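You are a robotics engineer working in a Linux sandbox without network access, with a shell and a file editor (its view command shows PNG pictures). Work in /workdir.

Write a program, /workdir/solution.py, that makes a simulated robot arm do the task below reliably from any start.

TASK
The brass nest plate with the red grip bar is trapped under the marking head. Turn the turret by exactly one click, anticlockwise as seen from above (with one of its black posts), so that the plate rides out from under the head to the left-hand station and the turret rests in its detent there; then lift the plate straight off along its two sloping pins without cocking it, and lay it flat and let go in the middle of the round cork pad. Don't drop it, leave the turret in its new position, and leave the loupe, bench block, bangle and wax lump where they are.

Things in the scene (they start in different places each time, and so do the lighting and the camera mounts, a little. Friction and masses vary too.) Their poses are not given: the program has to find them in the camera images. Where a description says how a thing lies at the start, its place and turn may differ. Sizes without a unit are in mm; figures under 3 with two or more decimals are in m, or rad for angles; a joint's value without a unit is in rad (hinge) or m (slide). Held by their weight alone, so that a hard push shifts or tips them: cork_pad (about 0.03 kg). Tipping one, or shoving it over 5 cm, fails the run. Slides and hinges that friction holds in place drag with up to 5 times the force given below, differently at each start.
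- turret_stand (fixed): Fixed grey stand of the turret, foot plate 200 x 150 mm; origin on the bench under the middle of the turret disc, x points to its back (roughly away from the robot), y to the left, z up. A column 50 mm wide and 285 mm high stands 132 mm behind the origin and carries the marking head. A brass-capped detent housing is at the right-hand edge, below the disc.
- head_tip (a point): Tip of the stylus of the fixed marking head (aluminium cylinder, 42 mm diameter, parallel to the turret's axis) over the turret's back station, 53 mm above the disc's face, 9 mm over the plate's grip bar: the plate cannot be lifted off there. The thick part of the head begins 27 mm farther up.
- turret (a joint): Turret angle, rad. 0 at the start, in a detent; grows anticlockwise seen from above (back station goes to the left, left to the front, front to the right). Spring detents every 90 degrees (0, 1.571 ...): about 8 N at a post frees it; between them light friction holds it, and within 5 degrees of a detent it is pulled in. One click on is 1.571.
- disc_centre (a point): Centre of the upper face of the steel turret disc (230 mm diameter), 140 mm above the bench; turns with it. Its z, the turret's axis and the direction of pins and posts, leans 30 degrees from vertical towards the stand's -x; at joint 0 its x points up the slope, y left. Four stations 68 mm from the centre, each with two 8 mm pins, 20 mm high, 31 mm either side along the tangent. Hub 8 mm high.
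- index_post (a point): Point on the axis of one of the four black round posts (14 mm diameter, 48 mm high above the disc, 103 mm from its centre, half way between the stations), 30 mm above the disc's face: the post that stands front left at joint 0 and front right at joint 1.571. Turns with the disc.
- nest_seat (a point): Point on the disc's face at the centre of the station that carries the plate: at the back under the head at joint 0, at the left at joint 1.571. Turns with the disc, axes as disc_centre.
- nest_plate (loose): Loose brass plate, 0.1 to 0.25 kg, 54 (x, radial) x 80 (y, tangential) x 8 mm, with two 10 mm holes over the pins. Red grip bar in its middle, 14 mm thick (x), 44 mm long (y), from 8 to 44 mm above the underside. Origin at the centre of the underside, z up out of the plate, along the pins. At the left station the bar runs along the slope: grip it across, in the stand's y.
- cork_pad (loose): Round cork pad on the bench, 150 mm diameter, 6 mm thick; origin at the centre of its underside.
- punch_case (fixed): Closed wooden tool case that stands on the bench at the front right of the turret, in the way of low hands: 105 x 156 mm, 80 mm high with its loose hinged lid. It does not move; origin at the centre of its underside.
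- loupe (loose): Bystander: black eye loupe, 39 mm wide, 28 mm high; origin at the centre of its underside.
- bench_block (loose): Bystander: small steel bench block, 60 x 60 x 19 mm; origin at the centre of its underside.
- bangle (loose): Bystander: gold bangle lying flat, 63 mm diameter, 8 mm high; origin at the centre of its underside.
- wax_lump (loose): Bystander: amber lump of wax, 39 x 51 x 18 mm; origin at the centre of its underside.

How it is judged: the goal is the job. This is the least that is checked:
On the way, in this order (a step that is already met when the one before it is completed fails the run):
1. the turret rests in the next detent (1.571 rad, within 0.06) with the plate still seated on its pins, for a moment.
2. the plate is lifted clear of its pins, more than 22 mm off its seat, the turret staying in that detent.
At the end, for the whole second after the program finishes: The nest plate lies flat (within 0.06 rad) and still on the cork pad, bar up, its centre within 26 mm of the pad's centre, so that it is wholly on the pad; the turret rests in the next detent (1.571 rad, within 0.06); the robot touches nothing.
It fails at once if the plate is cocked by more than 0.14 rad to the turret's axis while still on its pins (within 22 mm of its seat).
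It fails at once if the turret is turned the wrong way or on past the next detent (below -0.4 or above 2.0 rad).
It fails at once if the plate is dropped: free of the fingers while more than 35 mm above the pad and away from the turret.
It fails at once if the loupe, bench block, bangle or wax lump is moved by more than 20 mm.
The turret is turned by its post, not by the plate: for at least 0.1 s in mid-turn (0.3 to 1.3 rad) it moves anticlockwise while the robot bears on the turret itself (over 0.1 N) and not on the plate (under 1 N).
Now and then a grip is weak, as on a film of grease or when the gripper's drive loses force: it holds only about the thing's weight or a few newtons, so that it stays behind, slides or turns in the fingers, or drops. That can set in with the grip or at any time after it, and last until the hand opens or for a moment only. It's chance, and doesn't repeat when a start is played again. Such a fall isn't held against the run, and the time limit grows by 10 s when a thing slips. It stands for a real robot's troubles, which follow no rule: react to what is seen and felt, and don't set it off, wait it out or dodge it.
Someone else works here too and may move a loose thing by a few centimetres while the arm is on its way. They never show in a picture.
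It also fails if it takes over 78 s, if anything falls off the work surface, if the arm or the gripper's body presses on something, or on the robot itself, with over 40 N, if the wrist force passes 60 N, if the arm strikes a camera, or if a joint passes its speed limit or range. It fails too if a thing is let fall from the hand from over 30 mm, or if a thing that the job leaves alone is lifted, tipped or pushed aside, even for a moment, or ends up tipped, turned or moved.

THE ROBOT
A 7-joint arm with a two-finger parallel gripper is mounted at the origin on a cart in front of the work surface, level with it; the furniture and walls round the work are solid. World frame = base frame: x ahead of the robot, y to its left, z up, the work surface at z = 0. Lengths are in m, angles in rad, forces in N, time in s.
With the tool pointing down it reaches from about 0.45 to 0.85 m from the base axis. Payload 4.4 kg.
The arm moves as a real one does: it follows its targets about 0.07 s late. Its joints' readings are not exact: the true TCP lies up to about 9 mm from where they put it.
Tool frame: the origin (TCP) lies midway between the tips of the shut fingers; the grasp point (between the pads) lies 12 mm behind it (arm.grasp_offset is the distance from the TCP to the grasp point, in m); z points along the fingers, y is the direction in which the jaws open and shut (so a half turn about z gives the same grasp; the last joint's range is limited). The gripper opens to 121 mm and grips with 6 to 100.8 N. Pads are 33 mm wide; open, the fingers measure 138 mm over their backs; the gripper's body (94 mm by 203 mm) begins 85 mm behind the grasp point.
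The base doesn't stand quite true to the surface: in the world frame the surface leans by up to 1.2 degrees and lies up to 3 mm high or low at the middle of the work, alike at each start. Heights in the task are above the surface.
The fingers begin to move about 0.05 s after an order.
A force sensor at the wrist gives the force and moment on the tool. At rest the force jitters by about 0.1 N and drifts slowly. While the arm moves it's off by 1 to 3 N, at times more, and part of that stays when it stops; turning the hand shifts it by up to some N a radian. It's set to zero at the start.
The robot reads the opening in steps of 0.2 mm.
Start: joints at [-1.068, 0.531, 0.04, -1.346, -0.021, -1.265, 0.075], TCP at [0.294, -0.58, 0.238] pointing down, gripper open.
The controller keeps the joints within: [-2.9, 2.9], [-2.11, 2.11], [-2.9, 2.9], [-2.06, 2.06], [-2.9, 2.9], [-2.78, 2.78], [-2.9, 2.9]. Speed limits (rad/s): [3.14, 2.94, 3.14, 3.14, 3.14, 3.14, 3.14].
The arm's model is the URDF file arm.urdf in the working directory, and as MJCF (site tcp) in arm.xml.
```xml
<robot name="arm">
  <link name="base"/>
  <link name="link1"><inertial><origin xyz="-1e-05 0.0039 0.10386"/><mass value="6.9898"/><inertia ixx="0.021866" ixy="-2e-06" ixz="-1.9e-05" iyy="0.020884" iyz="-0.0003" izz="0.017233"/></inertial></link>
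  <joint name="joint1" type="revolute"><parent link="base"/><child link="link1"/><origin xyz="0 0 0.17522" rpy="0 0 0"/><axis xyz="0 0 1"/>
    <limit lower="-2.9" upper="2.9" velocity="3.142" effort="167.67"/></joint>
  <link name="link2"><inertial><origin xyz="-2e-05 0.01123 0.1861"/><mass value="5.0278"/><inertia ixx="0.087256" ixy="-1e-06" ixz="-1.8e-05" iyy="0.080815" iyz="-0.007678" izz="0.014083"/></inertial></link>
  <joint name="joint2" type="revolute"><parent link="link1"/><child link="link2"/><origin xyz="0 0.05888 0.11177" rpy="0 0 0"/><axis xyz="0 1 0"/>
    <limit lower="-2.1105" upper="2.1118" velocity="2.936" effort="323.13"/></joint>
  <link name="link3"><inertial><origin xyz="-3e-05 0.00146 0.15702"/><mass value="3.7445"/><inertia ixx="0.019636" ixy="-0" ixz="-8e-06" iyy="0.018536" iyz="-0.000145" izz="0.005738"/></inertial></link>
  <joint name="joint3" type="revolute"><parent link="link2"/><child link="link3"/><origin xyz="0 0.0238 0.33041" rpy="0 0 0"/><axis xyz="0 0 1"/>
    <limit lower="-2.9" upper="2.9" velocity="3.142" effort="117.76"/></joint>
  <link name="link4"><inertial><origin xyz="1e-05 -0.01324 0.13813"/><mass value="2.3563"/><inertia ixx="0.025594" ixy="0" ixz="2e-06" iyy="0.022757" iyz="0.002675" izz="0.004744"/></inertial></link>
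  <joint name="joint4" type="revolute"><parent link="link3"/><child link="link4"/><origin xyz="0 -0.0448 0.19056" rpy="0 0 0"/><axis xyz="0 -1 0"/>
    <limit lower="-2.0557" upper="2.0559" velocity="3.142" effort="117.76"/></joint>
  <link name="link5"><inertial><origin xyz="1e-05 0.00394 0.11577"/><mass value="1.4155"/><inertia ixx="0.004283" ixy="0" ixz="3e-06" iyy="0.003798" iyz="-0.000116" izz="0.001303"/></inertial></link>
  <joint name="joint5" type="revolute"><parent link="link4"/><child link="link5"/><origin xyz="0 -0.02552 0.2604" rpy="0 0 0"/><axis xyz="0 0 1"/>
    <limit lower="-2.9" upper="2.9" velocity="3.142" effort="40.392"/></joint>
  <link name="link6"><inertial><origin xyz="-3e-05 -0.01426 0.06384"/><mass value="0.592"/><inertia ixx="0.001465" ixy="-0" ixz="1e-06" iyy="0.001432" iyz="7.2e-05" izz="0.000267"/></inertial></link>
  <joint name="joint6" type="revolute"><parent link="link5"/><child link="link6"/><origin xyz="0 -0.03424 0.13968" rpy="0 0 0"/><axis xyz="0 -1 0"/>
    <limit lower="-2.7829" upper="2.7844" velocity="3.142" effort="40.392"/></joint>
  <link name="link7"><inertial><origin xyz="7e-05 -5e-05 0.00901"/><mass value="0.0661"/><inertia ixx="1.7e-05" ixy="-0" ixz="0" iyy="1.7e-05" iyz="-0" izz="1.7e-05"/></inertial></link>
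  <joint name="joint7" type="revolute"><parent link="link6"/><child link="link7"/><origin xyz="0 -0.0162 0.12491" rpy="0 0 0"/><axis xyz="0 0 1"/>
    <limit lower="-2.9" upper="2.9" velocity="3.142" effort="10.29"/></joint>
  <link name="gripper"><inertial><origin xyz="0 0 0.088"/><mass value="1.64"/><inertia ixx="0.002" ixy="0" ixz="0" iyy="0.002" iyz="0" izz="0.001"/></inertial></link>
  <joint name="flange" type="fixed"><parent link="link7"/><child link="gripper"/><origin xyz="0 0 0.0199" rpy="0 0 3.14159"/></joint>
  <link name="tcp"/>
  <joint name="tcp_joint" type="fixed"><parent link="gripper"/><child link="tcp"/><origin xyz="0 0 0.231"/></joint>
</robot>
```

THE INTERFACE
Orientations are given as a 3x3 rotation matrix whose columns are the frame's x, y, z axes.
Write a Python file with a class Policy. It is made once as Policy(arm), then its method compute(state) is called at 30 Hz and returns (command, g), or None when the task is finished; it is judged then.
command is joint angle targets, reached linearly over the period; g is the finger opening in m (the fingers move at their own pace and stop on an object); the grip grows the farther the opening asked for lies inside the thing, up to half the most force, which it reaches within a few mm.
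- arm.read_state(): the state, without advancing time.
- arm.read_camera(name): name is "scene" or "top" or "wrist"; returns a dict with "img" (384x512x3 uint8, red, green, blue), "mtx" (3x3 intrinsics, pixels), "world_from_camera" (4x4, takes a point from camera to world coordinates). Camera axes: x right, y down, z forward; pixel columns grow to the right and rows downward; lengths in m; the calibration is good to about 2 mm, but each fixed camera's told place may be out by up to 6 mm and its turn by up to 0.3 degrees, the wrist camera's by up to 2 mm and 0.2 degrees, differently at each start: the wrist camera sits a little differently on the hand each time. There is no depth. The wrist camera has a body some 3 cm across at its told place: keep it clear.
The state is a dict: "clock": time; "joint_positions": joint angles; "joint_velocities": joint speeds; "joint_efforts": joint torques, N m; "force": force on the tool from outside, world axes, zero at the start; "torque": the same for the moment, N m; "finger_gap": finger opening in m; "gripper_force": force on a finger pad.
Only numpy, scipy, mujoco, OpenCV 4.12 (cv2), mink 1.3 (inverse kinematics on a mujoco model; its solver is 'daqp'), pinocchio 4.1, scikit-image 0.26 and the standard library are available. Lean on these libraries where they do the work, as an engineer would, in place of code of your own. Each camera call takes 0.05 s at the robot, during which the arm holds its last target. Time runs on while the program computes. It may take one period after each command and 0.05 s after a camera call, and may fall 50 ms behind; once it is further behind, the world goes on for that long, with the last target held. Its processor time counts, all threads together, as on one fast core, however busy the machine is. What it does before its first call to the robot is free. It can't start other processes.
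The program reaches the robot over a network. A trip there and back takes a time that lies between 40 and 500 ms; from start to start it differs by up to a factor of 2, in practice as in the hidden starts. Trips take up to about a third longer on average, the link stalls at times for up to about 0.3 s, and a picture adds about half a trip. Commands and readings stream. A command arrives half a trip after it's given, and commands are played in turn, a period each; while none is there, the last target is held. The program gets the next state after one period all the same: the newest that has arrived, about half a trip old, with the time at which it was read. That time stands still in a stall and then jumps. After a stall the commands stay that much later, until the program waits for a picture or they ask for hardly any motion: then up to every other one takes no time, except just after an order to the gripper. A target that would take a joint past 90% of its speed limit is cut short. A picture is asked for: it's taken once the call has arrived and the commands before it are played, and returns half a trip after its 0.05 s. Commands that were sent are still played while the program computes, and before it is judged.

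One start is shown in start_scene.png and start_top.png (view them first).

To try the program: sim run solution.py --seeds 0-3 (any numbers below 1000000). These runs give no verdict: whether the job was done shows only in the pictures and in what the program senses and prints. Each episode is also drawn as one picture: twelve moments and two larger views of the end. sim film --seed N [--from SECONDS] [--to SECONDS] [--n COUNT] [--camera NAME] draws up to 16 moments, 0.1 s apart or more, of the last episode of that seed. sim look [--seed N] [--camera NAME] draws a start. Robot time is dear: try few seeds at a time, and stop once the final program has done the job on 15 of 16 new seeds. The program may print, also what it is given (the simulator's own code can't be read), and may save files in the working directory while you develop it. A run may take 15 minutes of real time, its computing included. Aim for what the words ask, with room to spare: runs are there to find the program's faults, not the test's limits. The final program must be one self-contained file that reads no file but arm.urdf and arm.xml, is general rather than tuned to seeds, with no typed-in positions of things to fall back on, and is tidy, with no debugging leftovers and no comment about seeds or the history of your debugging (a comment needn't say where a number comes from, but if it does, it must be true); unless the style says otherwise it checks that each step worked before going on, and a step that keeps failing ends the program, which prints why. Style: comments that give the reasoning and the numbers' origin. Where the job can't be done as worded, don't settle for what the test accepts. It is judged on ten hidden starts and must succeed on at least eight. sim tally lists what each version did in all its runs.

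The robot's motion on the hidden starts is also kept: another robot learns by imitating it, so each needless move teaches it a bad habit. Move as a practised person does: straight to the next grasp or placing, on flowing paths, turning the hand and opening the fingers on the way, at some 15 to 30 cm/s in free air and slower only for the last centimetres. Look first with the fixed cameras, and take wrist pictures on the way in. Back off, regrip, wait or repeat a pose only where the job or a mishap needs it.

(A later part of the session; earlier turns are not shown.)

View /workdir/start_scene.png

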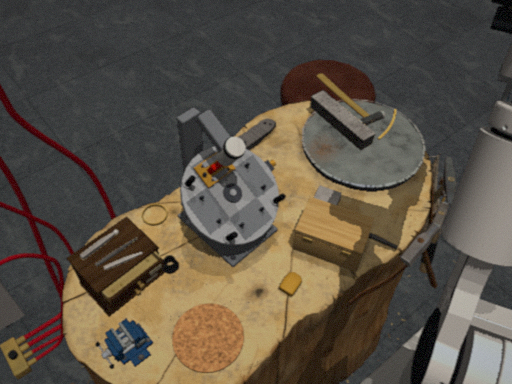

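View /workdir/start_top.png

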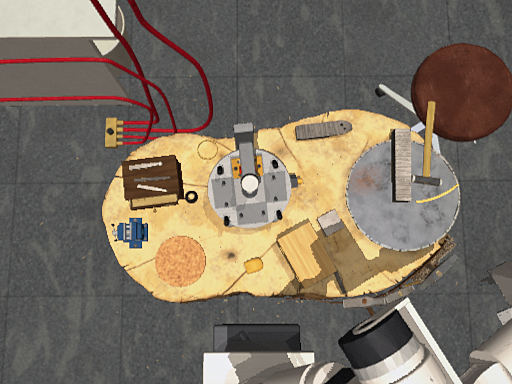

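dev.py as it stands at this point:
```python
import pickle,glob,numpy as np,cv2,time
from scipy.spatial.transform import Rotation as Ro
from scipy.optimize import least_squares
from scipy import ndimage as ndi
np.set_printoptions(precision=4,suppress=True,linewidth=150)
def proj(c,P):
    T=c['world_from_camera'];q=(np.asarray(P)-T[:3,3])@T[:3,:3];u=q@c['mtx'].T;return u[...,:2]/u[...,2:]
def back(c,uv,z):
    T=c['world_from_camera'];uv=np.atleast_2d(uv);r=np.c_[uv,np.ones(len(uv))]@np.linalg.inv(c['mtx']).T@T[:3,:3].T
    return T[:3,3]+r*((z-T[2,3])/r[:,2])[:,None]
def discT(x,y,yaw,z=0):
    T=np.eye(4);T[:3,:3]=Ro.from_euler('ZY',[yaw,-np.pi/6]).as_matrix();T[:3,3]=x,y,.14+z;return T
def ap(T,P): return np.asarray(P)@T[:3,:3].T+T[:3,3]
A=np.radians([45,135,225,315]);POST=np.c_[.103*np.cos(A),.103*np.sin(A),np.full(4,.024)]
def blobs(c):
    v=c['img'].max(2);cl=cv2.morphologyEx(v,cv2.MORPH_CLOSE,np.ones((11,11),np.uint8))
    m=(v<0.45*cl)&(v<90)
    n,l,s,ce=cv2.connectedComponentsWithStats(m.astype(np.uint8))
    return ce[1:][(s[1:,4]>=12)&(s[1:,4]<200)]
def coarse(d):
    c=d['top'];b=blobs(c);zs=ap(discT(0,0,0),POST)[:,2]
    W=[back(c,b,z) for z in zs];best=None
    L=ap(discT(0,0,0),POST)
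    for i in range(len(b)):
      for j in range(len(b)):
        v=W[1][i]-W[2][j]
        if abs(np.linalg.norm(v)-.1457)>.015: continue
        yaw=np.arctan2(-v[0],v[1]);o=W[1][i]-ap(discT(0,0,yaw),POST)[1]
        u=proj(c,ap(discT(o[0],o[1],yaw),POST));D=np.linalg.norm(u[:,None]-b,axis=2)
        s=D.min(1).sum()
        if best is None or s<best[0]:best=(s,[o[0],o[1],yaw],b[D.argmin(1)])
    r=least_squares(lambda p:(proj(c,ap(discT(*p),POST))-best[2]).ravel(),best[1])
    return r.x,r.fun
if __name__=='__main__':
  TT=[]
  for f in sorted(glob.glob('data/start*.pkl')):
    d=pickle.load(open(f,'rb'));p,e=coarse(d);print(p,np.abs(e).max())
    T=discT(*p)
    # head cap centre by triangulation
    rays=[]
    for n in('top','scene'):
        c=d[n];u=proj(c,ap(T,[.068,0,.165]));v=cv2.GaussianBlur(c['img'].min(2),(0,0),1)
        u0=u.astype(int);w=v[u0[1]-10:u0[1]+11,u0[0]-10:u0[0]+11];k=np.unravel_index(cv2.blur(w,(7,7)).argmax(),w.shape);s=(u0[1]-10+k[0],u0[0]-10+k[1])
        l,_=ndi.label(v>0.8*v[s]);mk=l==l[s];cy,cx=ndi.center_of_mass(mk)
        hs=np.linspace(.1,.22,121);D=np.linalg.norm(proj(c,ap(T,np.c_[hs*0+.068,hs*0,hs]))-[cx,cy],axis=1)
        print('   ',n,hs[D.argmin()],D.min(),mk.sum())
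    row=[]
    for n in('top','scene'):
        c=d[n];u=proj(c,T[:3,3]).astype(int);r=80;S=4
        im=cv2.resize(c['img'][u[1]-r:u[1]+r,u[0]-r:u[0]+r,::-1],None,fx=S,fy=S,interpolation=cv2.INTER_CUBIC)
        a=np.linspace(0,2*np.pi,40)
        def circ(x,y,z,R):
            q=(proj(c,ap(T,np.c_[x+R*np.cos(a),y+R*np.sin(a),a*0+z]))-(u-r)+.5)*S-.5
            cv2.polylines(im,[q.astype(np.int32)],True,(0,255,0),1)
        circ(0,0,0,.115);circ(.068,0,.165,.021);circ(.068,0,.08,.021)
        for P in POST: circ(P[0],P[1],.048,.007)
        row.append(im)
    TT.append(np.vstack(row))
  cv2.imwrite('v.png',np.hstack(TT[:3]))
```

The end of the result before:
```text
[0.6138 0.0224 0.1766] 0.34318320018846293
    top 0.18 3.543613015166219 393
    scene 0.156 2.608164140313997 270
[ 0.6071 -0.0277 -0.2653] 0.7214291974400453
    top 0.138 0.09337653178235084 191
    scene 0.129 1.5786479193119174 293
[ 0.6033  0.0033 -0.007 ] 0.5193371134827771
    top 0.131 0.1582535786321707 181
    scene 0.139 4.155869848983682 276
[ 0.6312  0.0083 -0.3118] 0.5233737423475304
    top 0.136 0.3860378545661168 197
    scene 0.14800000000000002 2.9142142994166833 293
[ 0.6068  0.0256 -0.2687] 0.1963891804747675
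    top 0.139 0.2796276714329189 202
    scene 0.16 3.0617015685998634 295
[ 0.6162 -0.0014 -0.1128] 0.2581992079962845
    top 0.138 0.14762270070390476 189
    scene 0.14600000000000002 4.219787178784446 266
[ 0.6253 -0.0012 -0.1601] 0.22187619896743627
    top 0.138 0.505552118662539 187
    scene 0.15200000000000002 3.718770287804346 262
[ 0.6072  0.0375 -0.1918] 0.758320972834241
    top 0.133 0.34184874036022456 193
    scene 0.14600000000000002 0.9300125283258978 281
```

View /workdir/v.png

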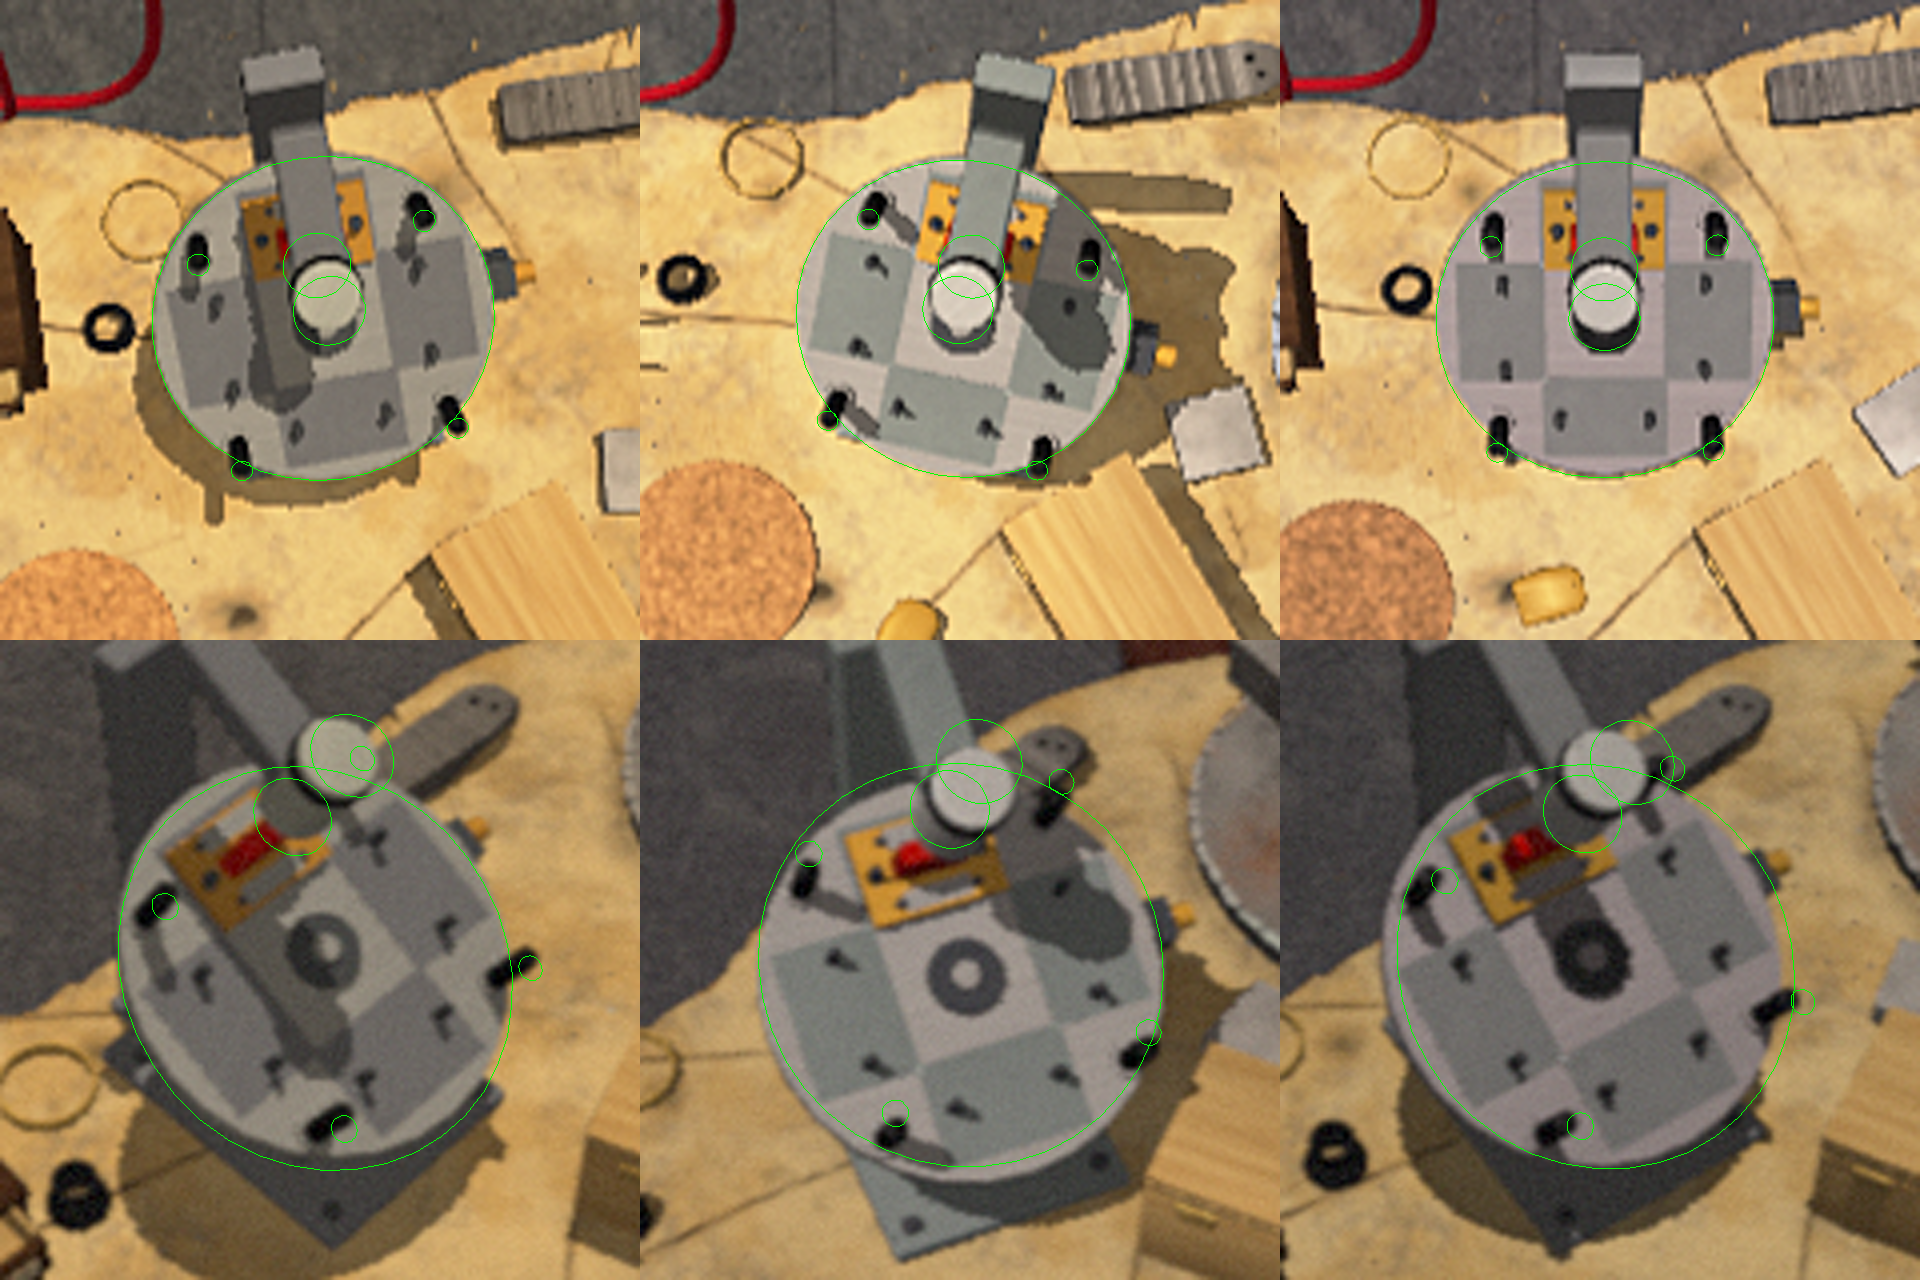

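```bash
cd /workdir; cat > reach.py <<'E'
from dev import *
import mujoco
m=mujoco.MjModel.from_xml_path('arm.xml');D=mujoco.MjData(m)
def fk(q):
    D.qpos[:]=q;mujoco.mj_kinematics(m,D);return D.site_xpos[0].copy(),D.site_xmat[0].reshape(3,3).copy()
def ik(p,R,q3):
    def f(x):
        q=np.r_[x[:2],q3,x[2:]];pp,RR=fk(q);return np.r_[pp-p,.3*Ro.from_matrix(RR@R.T).as_rotvec()]
    r=least_squares(f,[-q3*.5,.3,-1.8,0,-1,0]);return np.r_[r.x[:2],q3,r.x[2:]],r.cost
def hand(yaw,t): return Ro.from_euler('ZY',[yaw,-t]).as_matrix()@np.diag([1,-1,-1])
a=np.linspace(0,2*np.pi,36);H=np.array([[.068+.024*np.cos(k),.024*np.sin(k),h] for k in a for h in np.linspace(.08,.142,8)])
def clear(T,p,R):
    L=(ap(T,H)-p)@R;d=np.maximum(np.abs(L-[0,0,-.097-.07])-[.047,.1015,.07],0);return np.linalg.norm(d,axis=1).min()
for x,y,yaw in[(.60,0,0),(.60,0.03,.3),(.60,-.03,-.3)]:
  T=discT(x,y,yaw)
  for name,P in(('post0',[-.0728,.0728,.034]),('mid',[-.103,0,.034]),('post1',[-.0728,-.0728,.034]),('hover',[-.0728,.0728,.1]),('bar',[0,.068,.03]),('barup',[0,.068,.07])):
    for t in (0,10,20,30,35):
        R=hand(yaw,np.radians(t));p=ap(T,P)+.012*R[:,2]
        print(yaw,name,t,'clr %.0f'%(1000*clear(T,p,R)),[round(float(ik(p,R,q3)[0][3]),2) for q3 in(-1.2,-.6,0,.6,1.2)])
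E
python3 reach.py
```

```text
0 post0 0 clr 0 [-1.62, -1.71, -1.85, -1.98, -2.08]
0 post0 10 clr 26 [-1.77, -1.88, -2.02, -2.15, -2.25]
0 post0 20 clr 49 [-1.92, -2.03, -2.21, -2.35, -2.44]
0 post0 30 clr 70 [-2.32, -2.16, -2.4, -2.54, -2.61]
0 post0 35 clr 77 [-2.39, -2.19, -2.28, -2.37, -2.44]
0 mid 0 clr 26 [-1.71, -1.81, -1.94, -2.07, -2.18]
0 mid 10 clr 54 [-1.86, -1.96, -2.11, -2.24, -2.35]
0 mid 20 clr 79 [-2.01, -2.1, -2.28, -2.44, -2.54]
0 mid 30 clr 100 [-2.41, -2.21, -2.36, -2.57, -2.68]
0 mid 35 clr 108 [-2.48, -2.3, -2.46, -2.49, -2.55]
0 post1 0 clr 0 [-1.62, -1.71, -1.85, -1.98, -2.08]
0 post1 10 clr 26 [-1.77, -1.87, -2.01, -2.14, -2.25]
0 post1 20 clr 49 [-1.92, -2.01, -2.16, -2.32, -2.43]
0 post1 30 clr 70 [-2.07, -2.13, -2.26, -2.44, -2.6]
0 post1 35 clr 77 [-2.15, -2.19, -2.28, -2.39, -2.44]
0 hover 0 clr 33 [-1.65, -1.74, -1.86, -1.98, -2.07]
0 hover 10 clr 49 [-1.8, -1.9, -2.02, -2.14, -2.22]
0 hover 20 clr 65 [-2.16, -2.07, -2.2, -2.31, -2.38]
0 hover 30 clr 82 [-2.32, -2.27, -2.42, -2.52, -2.59]
0 hover 35 clr 91 [-2.4, -2.4, -2.51, -2.6, -2.59]
0 bar 0 clr 0 [-1.41, -1.5, -1.64, -1.77, -1.88]
0 bar 10 clr 0 [-1.58, -1.68, -1.82, -1.95, -2.06]
0 bar 20 clr 0 [-1.74, -1.85, -2.01, -2.14, -2.24]
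0 bar 30 clr 0 [-1.9, -2.0, -2.24, -2.36, -2.43]
0 bar 35 clr 5 [-2.22, -2.05, -2.29, -2.43, -2.51]
0 barup 0 clr 0 [-1.43, -1.52, -1.65, -1.77, -1.88]
0 barup 10 clr 0 [-1.6, -1.7, -1.83, -1.95, -2.05]
0 barup 20 clr 4 [-1.76, -1.87, -2.01, -2.13, -2.23]
0 barup 30 clr 13 [-1.91, -2.04, -2.22, -2.34, -2.42]
0 barup 35 clr 17 [-2.22, -2.12, -2.36, -2.45, -2.52]
0.3 post0 0 clr 0 [-1.66, -1.76, -1.89, -2.02, -2.12]
0.3 post0 10 clr 26 [-1.81, -1.91, -2.05, -2.18, -2.28]
0.3 post0 20 clr 49 [-1.96, -2.05, -2.2, -2.35, -2.46]
0.3 post0 30 clr 70 [-2.36, -2.16, -2.29, -2.49, -2.63]
0.3 post0 35 clr 77 [-2.43, -2.23, -2.32, -2.48, -2.48]
0.3 mid 0 clr 26 [-1.7, -1.79, -1.93, -2.06, -2.17]
0.3 mid 10 clr 54 [-1.84, -1.93, -2.07, -2.21, -2.32]
0.3 mid 20 clr 79 [-1.98, -2.06, -2.2, -2.35, -2.49]
0.3 mid 30 clr 100 [-2.12, -2.17, -2.27, -2.54, -2.57]
0.3 mid 35 clr 108 [-2.44, -2.24, -2.33, -2.42, -2.54]
0.3 post1 0 clr 0 [-1.55, -1.65, -1.78, -1.92, -2.02]
0.3 post1 10 clr 26 [-1.7, -1.79, -1.92, -2.06, -2.17]
0.3 post1 20 clr 49 [-1.84, -1.91, -2.05, -2.19, -2.32]
0.3 post1 30 clr 70 [-1.97, -2.02, -2.13, -2.28, -2.51]
0.3 post1 35 clr 77 [-2.04, -2.08, -2.18, -2.28, -2.47]
0.3 hover 0 clr 33 [-1.69, -1.78, -1.9, -2.02, -2.11]
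0.3 hover 10 clr 49 [-1.83, -1.93, -2.05, -2.16, -2.24]
0.3 hover 20 clr 65 [-2.19, -2.08, -2.2, -2.3, -2.37]
0.3 hover 30 clr 82 [-2.35, -2.2, -2.33, -2.42, -2.45]
0.3 hover 35 clr 91 [-2.43, -2.25, -2.36, -2.45, -2.49]
0.3 bar 0 clr 0 [-1.46, -1.55, -1.68, -1.81, -1.92]
0.3 bar 10 clr 0 [-1.62, -1.71, -1.85, -1.98, -2.09]
0.3 bar 20 clr 0 [-1.78, -1.87, -2.01, -2.15, -2.26]
0.3 bar 30 clr 0 [-1.93, -2.0, -2.15, -2.35, -2.47]
0.3 bar 35 clr 5 [-2.25, -2.06, -2.18, -2.38, -2.53]
0.3 barup 0 clr 0 [-1.47, -1.57, -1.69, -1.82, -1.92]
0.3 barup 10 clr 0 [-1.63, -1.73, -1.86, -1.98, -2.08]
0.3 barup 20 clr 4 [-1.79, -1.88, -2.02, -2.14, -2.23]
0.3 barup 30 clr 13 [-2.18, -2.02, -2.16, -2.3, -2.39]
0.3 barup 35 clr 17 [-2.26, -2.07, -2.21, -2.37, -2.51]
-0.3 post0 0 clr 0 [-1.55, -1.65, -1.78, -1.92, -2.02]
-0.3 post0 10 clr 26 [-1.71, -1.81, -1.96, -2.09, -2.19]
-0.3 post0 20 clr 49 [-1.85, -1.97, -2.15, -2.28, -2.36]
-0.3 post0 30 clr 70 [-1.98, -2.2, -2.35, -2.45, -2.51]
-0.3 post0 35 clr 77 [-2.28, -2.27, -2.41, -2.51, -2.58]
-0.3 mid 0 clr 26 [-1.7, -1.79, -1.93, -2.06, -2.17]
-0.3 mid 10 clr 54 [-1.85, -1.95, -2.1, -2.24, -2.33]
-0.3 mid 20 clr 79 [-1.99, -2.11, -2.31, -2.43, -2.51]
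-0.3 mid 30 clr 100 [-2.37, -2.3, -2.49, -2.59, -2.66]
-0.3 mid 35 clr 108 [-2.43, -2.28, -2.33, -2.42, -2.49]
-0.3 post1 0 clr 0 [-1.66, -1.76, -1.89, -2.02, -2.12]
-0.3 post1 10 clr 26 [-1.82, -1.92, -2.06, -2.19, -2.29]
-0.3 post1 20 clr 49 [-1.96, -2.08, -2.25, -2.39, -2.48]
-0.3 post1 30 clr 70 [-2.11, -2.2, -2.44, -2.57, -2.65]
-0.3 post1 35 clr 77 [-2.18, -2.38, -2.32, -2.41, -2.48]
-0.3 hover 0 clr 33 [-1.58, -1.67, -1.79, -1.92, -2.01]
-0.3 hover 10 clr 49 [-1.72, -1.83, -1.96, -2.08, -2.17]
-0.3 hover 20 clr 65 [-1.87, -2.0, -2.13, -2.25, -2.33]
-0.3 hover 30 clr 82 [-2.2, -2.21, -2.33, -2.43, -2.5]
-0.3 hover 35 clr 91 [-2.28, -2.32, -2.41, -2.51, -2.58]
-0.3 bar 0 clr 0 [-1.36, -1.45, -1.58, -1.72, -1.83]
-0.3 bar 10 clr 0 [-1.53, -1.63, -1.77, -1.9, -2.01]
-0.3 bar 20 clr 0 [-1.68, -1.8, -1.96, -2.09, -2.19]
-0.3 bar 30 clr 0 [-1.83, -1.98, -2.18, -2.28, -2.36]
-0.3 bar 35 clr 5 [-1.89, -2.17, -2.27, -2.36, -2.43]
-0.3 barup 0 clr 0 [-1.38, -1.47, -1.59, -1.72, -1.83]
-0.3 barup 10 clr 0 [-1.54, -1.64, -1.77, -1.9, -2.0]
-0.3 barup 20 clr 4 [-1.69, -1.81, -1.96, -2.08, -2.17]
-0.3 barup 30 clr 13 [-1.84, -2.01, -2.16, -2.27, -2.35]
-0.3 barup 35 clr 17 [-1.91, -2.14, -2.26, -2.36, -2.43]
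```

```bash
cd /workdir; cat > reach2.py <<'E'
from dev import *
import mujoco
m=mujoco.MjModel.from_xml_path('arm.xml');D=mujoco.MjData(m)
def fk(q):
    D.qpos[:]=q;mujoco.mj_kinematics(m,D);return D.site_xpos[0].copy(),D.site_xmat[0].reshape(3,3).copy()
def ik(p,R,q3):
  x=[0,.3,-1.8,0,-1,0]
  for s in np.linspace(0,q3,6):
    def f(x):
        q=np.r_[x[:2],s,x[2:]];pp,RR=fk(q);return np.r_[pp-p,.3*Ro.from_matrix(RR@R.T).as_rotvec()]
    x=least_squares(f,x).x
  return np.r_[x[:2],q3,x[2:]]
def hand(yaw,t): return Ro.from_euler('ZY',[yaw,-t]).as_matrix()@np.diag([1,-1,-1])
np.set_printoptions(precision=2)
for x,y,yaw in[(.595,0,0),(.595,0.03,.3),(.595,-.03,-.3)]:
  T=discT(x,y,yaw)
  for name,P,t in(('hover',[-.0728,.0728,.1],12),('mid',[-.103,0,.034],12),('post1',[-.0728,-.0728,.034],12),('bar',[-.008,.068,.03],28),('barup',[-.008,.068,.1],28),('pad',None,-2)):
      for q3 in(-.9,-1.2,-1.5):
        R=hand(yaw,np.radians(t));p=ap(T,P)+.012*R[:,2] if P else np.array([.45,.2,.03])
        q=ik(p,R,q3);fk(q);print(yaw,name,q,D.xpos[4])
E
python3 reach2.py
python3 - <<'E'
import pickle,glob,cv2,numpy as np
fs=sorted(glob.glob('/workdir/data/*.pkl'))
cv2.imwrite('/workdir/v.png',np.vstack([cv2.resize(pickle.load(open(f,'rb'))['wrist']['img'][190:280,40:420,::-1],None,fx=4,fy=4,interpolation=cv2.INTER_CUBIC) for f in fs[:3]]))
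E
```

View /workdir/v.png

```text
0 hover [ 0.92  0.5  -0.9  -1.89  0.52 -0.78 -0.22] [0.09 0.21 0.76]
0 hover [ 1.01  0.72 -1.2  -1.84  0.86 -0.94 -0.52] [0.11 0.3  0.71]
0 hover [ 0.99  1.   -1.5  -1.82  1.17 -1.23 -0.79] [0.16 0.39 0.61]
0 mid [ 0.69  0.65 -0.9  -1.94  0.83 -0.71 -0.68] [0.19 0.22 0.72]
0 mid [ 0.77  0.87 -1.2  -1.9   1.14 -0.94 -0.94] [0.22 0.31 0.65]
0 mid [ 0.76  1.16 -1.5  -1.89  1.39 -1.29 -1.12] [0.28 0.38 0.53]
0 post1 [ 0.5   0.66 -0.9  -1.85  0.83 -0.79 -0.81] [0.23 0.19 0.72]
0 post1 [ 0.58  0.88 -1.2  -1.81  1.12 -1.02 -1.04] [0.28 0.26 0.65]
0 post1 [ 0.58  1.16 -1.5  -1.8   1.38 -1.34 -1.22] [0.34 0.32 0.54]
0 bar [ 0.86  0.61 -0.9  -1.93  0.98 -0.46 -0.65] [0.13 0.24 0.73]
0 bar [ 0.94  0.82 -1.2  -1.9   1.31 -0.72 -0.9 ] [0.15 0.33 0.67]
0 bar [ 0.94  1.11 -1.5  -1.89  1.57 -1.08 -1.03] [0.2  0.41 0.56]
0 barup [ 0.98  0.42 -0.9  -1.97  0.53 -0.46 -0.22] [0.05 0.18 0.78]
0 barup [ 1.07  0.63 -1.2  -1.92  0.98 -0.65 -0.62] [0.07 0.27 0.73]
0 barup [ 1.05  0.91 -1.5  -1.89  1.34 -0.98 -0.9 ] [0.12 0.37 0.64]
0 pad [ 1.    0.92 -0.9  -1.77  0.88 -0.96 -0.29] [0.17 0.36 0.63]
0 pad [ 1.07  1.15 -1.2  -1.73  1.16 -1.2  -0.49] [0.16 0.43 0.54]
0 pad [ 1.07  1.41 -1.5  -1.72  1.4  -1.51 -0.64] [0.17 0.48 0.42]
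0.3 hover [ 0.88  0.46 -0.9  -1.92  0.58 -0.79 -0.62] [0.09 0.19 0.77]
0.3 hover [ 0.97  0.68 -1.2  -1.87  0.9  -0.97 -0.9 ] [0.11 0.28 0.72]
0.3 hover [ 0.95  0.97 -1.5  -1.85  1.19 -1.27 -1.17] [0.17 0.37 0.62]
0.3 mid [ 0.62  0.66 -0.9  -1.92  0.9  -0.78 -1.07] [0.2  0.21 0.72]
0.3 mid [ 0.71  0.88 -1.2  -1.88  1.17 -1.02 -1.3 ] [0.24 0.29 0.65]
0.3 mid [ 0.7   1.17 -1.5  -1.87  1.41 -1.37 -1.46] [0.3  0.36 0.53]
0.3 post1 [ 0.45  0.71 -0.9  -1.77  0.89 -0.89 -1.14] [0.26 0.19 0.7 ]
0.3 post1 [ 0.53  0.92 -1.2  -1.74  1.16 -1.12 -1.34] [0.3  0.26 0.63]
0.3 post1 [ 0.53  1.18 -1.5  -1.72  1.41 -1.43 -1.49] [0.36 0.3  0.52]
0.3 bar [ 0.79  0.57 -0.9  -1.96  1.15 -0.59 -1.15] [0.14 0.22 0.74]
0.3 bar [ 0.89  0.79 -1.2  -1.93  1.4  -0.86 -1.31] [0.16 0.31 0.68]
0.3 bar [ 0.89  1.08 -1.5  -1.92  1.62 -1.23 -1.41] [0.21 0.39 0.57]
0.3 barup [ 0.89  0.37 -0.9  -1.98  0.79 -0.56 -0.81] [0.06 0.16 0.78]
0.3 barup [ 0.99  0.58 -1.2  -1.94  1.12 -0.77 -1.09] [0.08 0.25 0.75]
0.3 barup [ 0.98  0.87 -1.5  -1.92  1.41 -1.12 -1.31] [0.14 0.35 0.66]
0.3 pad [ 1.01  0.92 -0.9  -1.77  0.87 -0.95 -0.58] [0.16 0.36 0.63]
0.3 pad [ 1.08  1.15 -1.2  -1.73  1.15 -1.19 -0.78] [0.16 0.43 0.54]
0.3 pad [ 1.08  1.41 -1.5  -1.72  1.39 -1.5  -0.93] [0.17 0.48 0.42]
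-0.3 hover [ 0.92  0.57 -0.9  -1.81  0.49 -0.81  0.13] [0.11 0.23 0.74]
-0.3 hover [ 1.    0.78 -1.2  -1.76  0.83 -0.97 -0.17] [0.13 0.32 0.69]
-0.3 hover [ 0.98  1.05 -1.5  -1.74  1.15 -1.23 -0.42] [0.17 0.4  0.59]
-0.3 mid [ 0.74  0.67 -0.9  -1.93  0.75 -0.68 -0.26] [0.18 0.24 0.72]
-0.3 mid [ 0.82  0.89 -1.2  -1.89  1.08 -0.91 -0.54] [0.21 0.32 0.65]
-0.3 mid [ 0.81  1.18 -1.5  -1.87  1.36 -1.24 -0.75] [0.26 0.39 0.53]
-0.3 post1 [ 0.56  0.64 -0.9  -1.9   0.74 -0.72 -0.42] [0.21 0.2  0.73]
-0.3 post1 [ 0.64  0.86 -1.2  -1.86  1.07 -0.94 -0.69] [0.26 0.27 0.66]
-0.3 post1 [ 0.63  1.14 -1.5  -1.84  1.34 -1.26 -0.9 ] [0.32 0.33 0.54]
-0.3 bar [ 0.89  0.68 -0.9  -1.88  0.7  -0.43 -0.07] [0.15 0.27 0.72]
-0.3 bar [ 0.96  0.89 -1.2  -1.83  1.15 -0.66 -0.43] [0.16 0.35 0.65]
-0.3 bar [ 0.95  1.16 -1.5  -1.81  1.46 -1.   -0.62] [0.2  0.42 0.54]
-0.3 barup [ 1.01  0.5  -0.9  -1.92  0.31 -0.47  0.31] [0.07 0.22 0.76]
-0.3 barup [ 1.09  0.72 -1.2  -1.85  0.83 -0.63 -0.15] [0.09 0.31 0.71]
-0.3 barup [ 1.07  0.99 -1.5  -1.82  1.23 -0.93 -0.47] [0.13 0.4  0.61]
-0.3 pad [ 1.    0.92 -0.9  -1.77  0.9  -0.96 -0.01] [0.17 0.36 0.63]
-0.3 pad [ 1.07  1.14 -1.2  -1.74  1.17 -1.2  -0.2 ] [0.16 0.43 0.54]
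-0.3 pad [ 1.06  1.4  -1.5  -1.73  1.4  -1.51 -0.35] [0.18 0.48 0.42]
```

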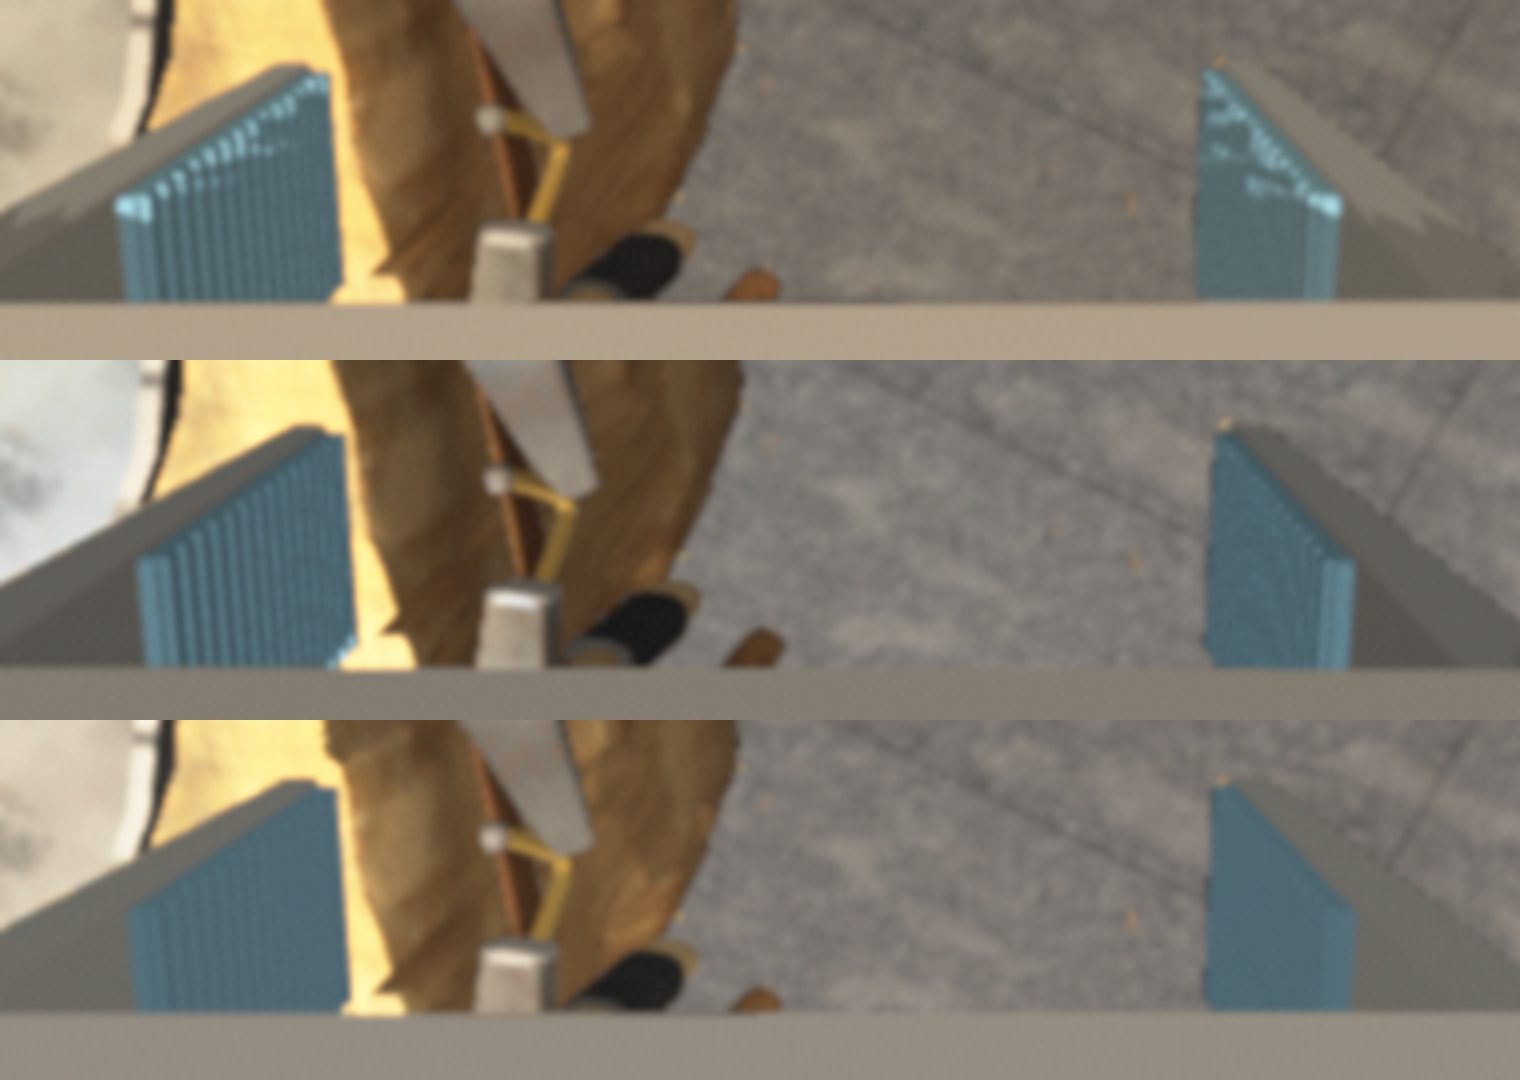

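```bash
cd /workdir; cat > probe2.py <<'E'
import numpy as np, pickle, time, sys, mujoco, mink
sys.path.insert(0,'/workdir')
exec(open('/workdir/dev.py').read().split("if __name__")[0])
def hand(yaw,t): return Ro.from_euler('ZY',[yaw,-t]).as_matrix()@np.diag([1,-1,-1])
class Policy:
    def __init__(s, arm):
        s.arm=arm; s.m=mujoco.MjModel.from_xml_path('arm.xml'); s.c=mink.Configuration(s.m)
        s.t=mink.FrameTask('tcp','site',1.,.3,lm_damping=1e-3); s.p=mink.PostureTask(s.m,[0,0,.1,0,0,0,0]); s.g=s.job()
    def ik(s,p,R,q):
        s.c.update(q); s.t.set_target(mink.SE3.from_rotation_and_translation(mink.SO3.from_matrix(R),p)); s.p.set_target(np.r_[0,0,-1.1,0,0,0,0])
        for i in range(30): s.c.integrate_inplace(mink.solve_ik(s.c,[s.t,s.p],1.,'daqp',1e-4),1.)
        return s.c.q.copy()
    def go(s,q,T):
        q0=s.q;n=int(T*30)
        for i in range(1,n+1):
            u=i/n;s.q=q0+(q-q0)*u**3*(10-15*u+6*u*u);yield s.q,.045
    def job(s):
        d={n:s.arm.read_camera(n) for n in ("top","wrist")}; s.q=s.st['joint_positions']
        p,_=coarse(d);T=discT(*p);d['p']=p
        R=hand(p[2],np.radians(14));q=s.ik(ap(T,[-.0728,.0728,.034])-.05*R[:,2],R,np.array([1,.65,-1.1,-1.85,.75,-.9,-.4]))
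        yield from s.go(q,3.)
        d['w1']=s.arm.read_camera('wrist');d['s1']=s.arm.read_state();d['q1']=q
        for i in range(10): yield s.q,.045
        d['w1b']=s.arm.read_camera('wrist');d['s1b']=s.arm.read_state()
        d['top1']=s.arm.read_camera('top');d['scene1']=s.arm.read_camera('scene')
        R=hand(p[2],np.radians(30));q=s.ik(ap(T,[-.008,.068,.085]),R,q)
        yield from s.go(q,1.5)
        d['w2']=s.arm.read_camera('wrist');d['top2']=s.arm.read_camera('top');d['scene2']=s.arm.read_camera('scene')
        R=hand(p[2],0);q=s.ik(np.array([.47,.2,.09]),R,q)
        yield from s.go(q,2)
        d['w3']=s.arm.read_camera('wrist');d['top3']=s.arm.read_camera('top')
        pickle.dump(d,open("data/hov_%d.pkl"%time.time_ns(),"wb"))
        print(d['s1']['joint_positions']-d['q1'],d['s1b']['joint_positions']-d['q1'],d['s1b']['force'],d['w1']['world_from_camera']-d['w1b']['world_from_camera'])
    def compute(s, st):
        s.st=st; return next(s.g,None)
E
sim run probe2.py --seeds 0-3; ls pics
python3 - <<'E'
import pickle,glob,cv2,numpy as np
fs=sorted(glob.glob('/workdir/data/hov*.pkl'))
cv2.imwrite('/workdir/v.png',np.vstack([np.hstack([pickle.load(open(f,'rb'))[k]['img'][...,::-1] for k in('w1','w2','w3','top3')]) for f in fs]))
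E
```

View /workdir/v.png

```text
seed 0: stopped at 2.30 s: the arm or the gripper's body pressed on something with over 40 N (gripper body/arm wrist3 on turret_stand_c12) (2.3 s)
  peaks (forces smoothed over 0.04 s; joint_speed as a share of its limit): {'wrist_N': 28.05, 'joint_speed': 0.41}
seed 1: ran (10.63 s)
  peaks (forces smoothed over 0.04 s; joint_speed as a share of its limit): {'wrist_N': 2.79, 'joint_speed': 0.4}
  printed:
    [-0.0002 -0.0001  0.0002  0.0001 -0.0001  0.     -0.    ] [-0.0002 -0.     -0.     -0.0001  0.0001  0.     -0.    ] [ 0.2006  0.6503 -0.0425] [[ 0.0001  0.     -0.0001 -0.    ]
     [ 0.     -0.0001  0.0001  0.    ]
     [-0.0001  0.     -0.      0.    ]
     [ 0.      0.      0.      0.    ]]
seed 2: stopped at 2.27 s: the arm or the gripper's body pressed on something with over 40 N (gripper body/arm wrist3 on turret_stand_c12) (2.27 s)
  peaks (forces smoothed over 0.04 s; joint_speed as a share of its limit): {'wrist_N': 47.13, 'joint_speed': 0.4}
seed 3: ran (10.69 s)
  peaks (forces smoothed over 0.04 s; joint_speed as a share of its limit): {'wrist_N': 1.25, 'joint_speed': 0.41}; upsets: ['cork_pad was moved 25 mm at 2.6 s']
  printed:
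    [-0.0003 -0.0001  0.0002  0.0001 -0.0001  0.     -0.    ] [-0.0003 -0.     -0.0001 -0.0001  0.0001  0.     -0.    ] [-0.1556 -0.1293 -0.3072] [[ 0.0001 -0.     -0.0001 -0.    ]
     [-0.     -0.0001  0.0001  0.    ]
     [-0.0001  0.0001 -0.      0.    ]
     [ 0.      0.      0.      0.    ]]
seed 0 drawn, picture: /workdir/pics/film_12_0.png
seed 1 drawn, picture: /workdir/pics/film_12_1.png
seed 2 drawn, picture: /workdir/pics/film_12_2.png
seed 3 drawn, picture: /workdir/pics/film_12_3.png
4 run
film_12_0.png
film_12_1.png
film_12_2.png
film_12_3.png
look_1.png
look_2.png
look_3.png
look_4.png
```

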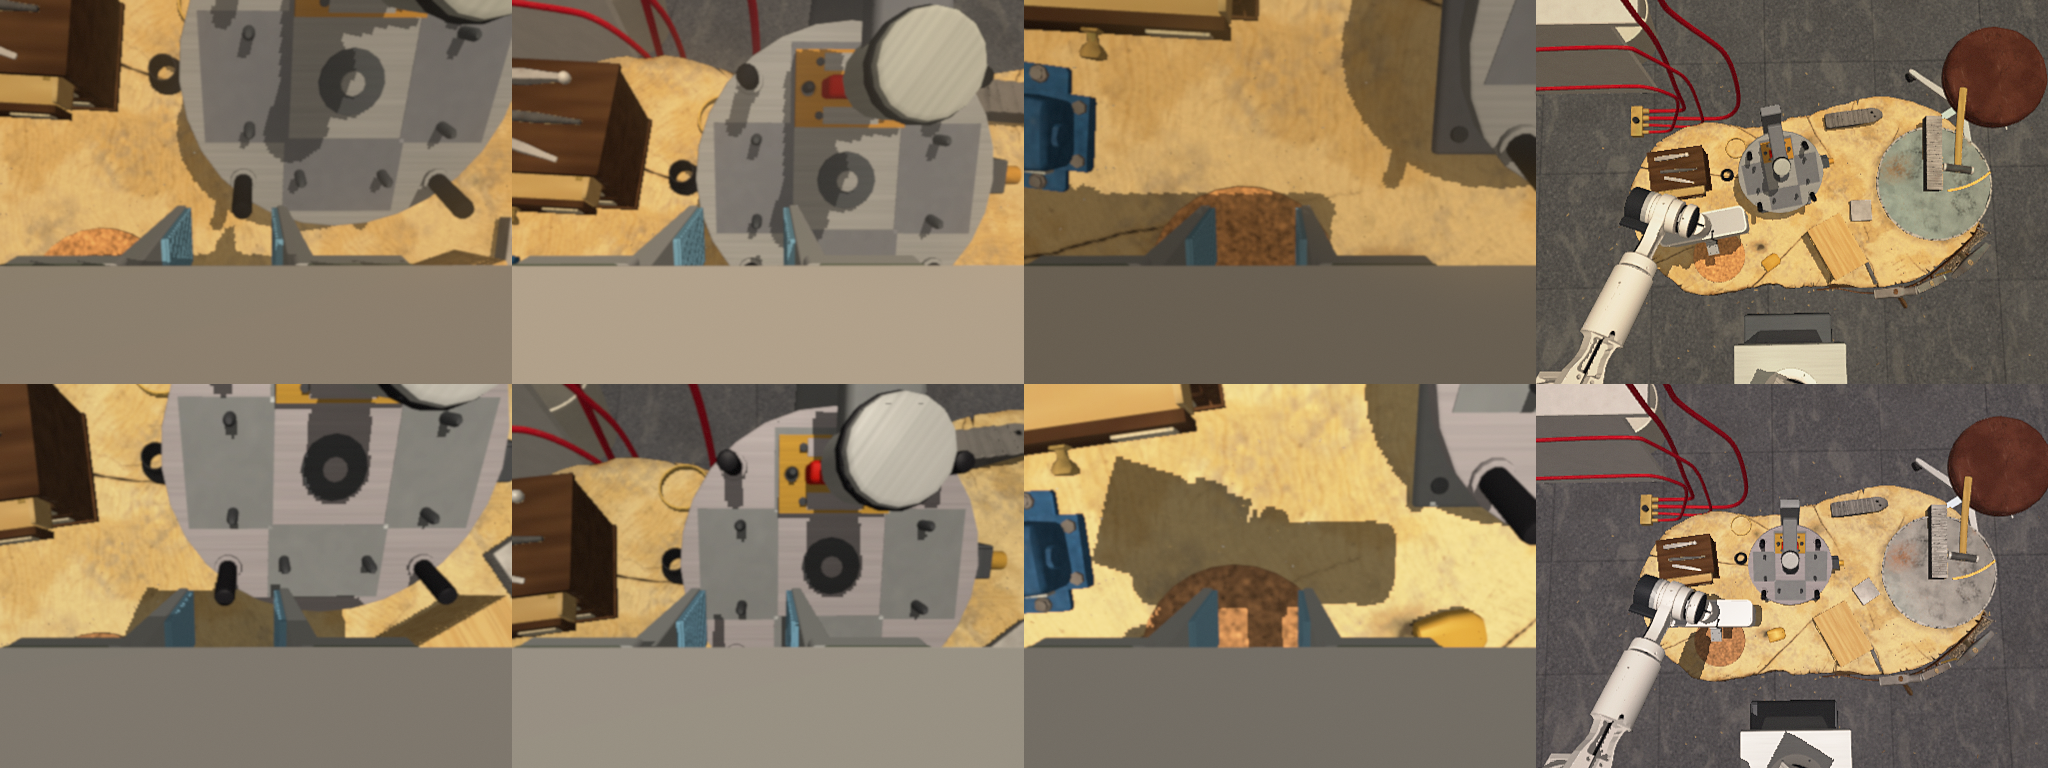

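View /workdir/pics/film_12_0.png

View /workdir/pics/film_12_1.png

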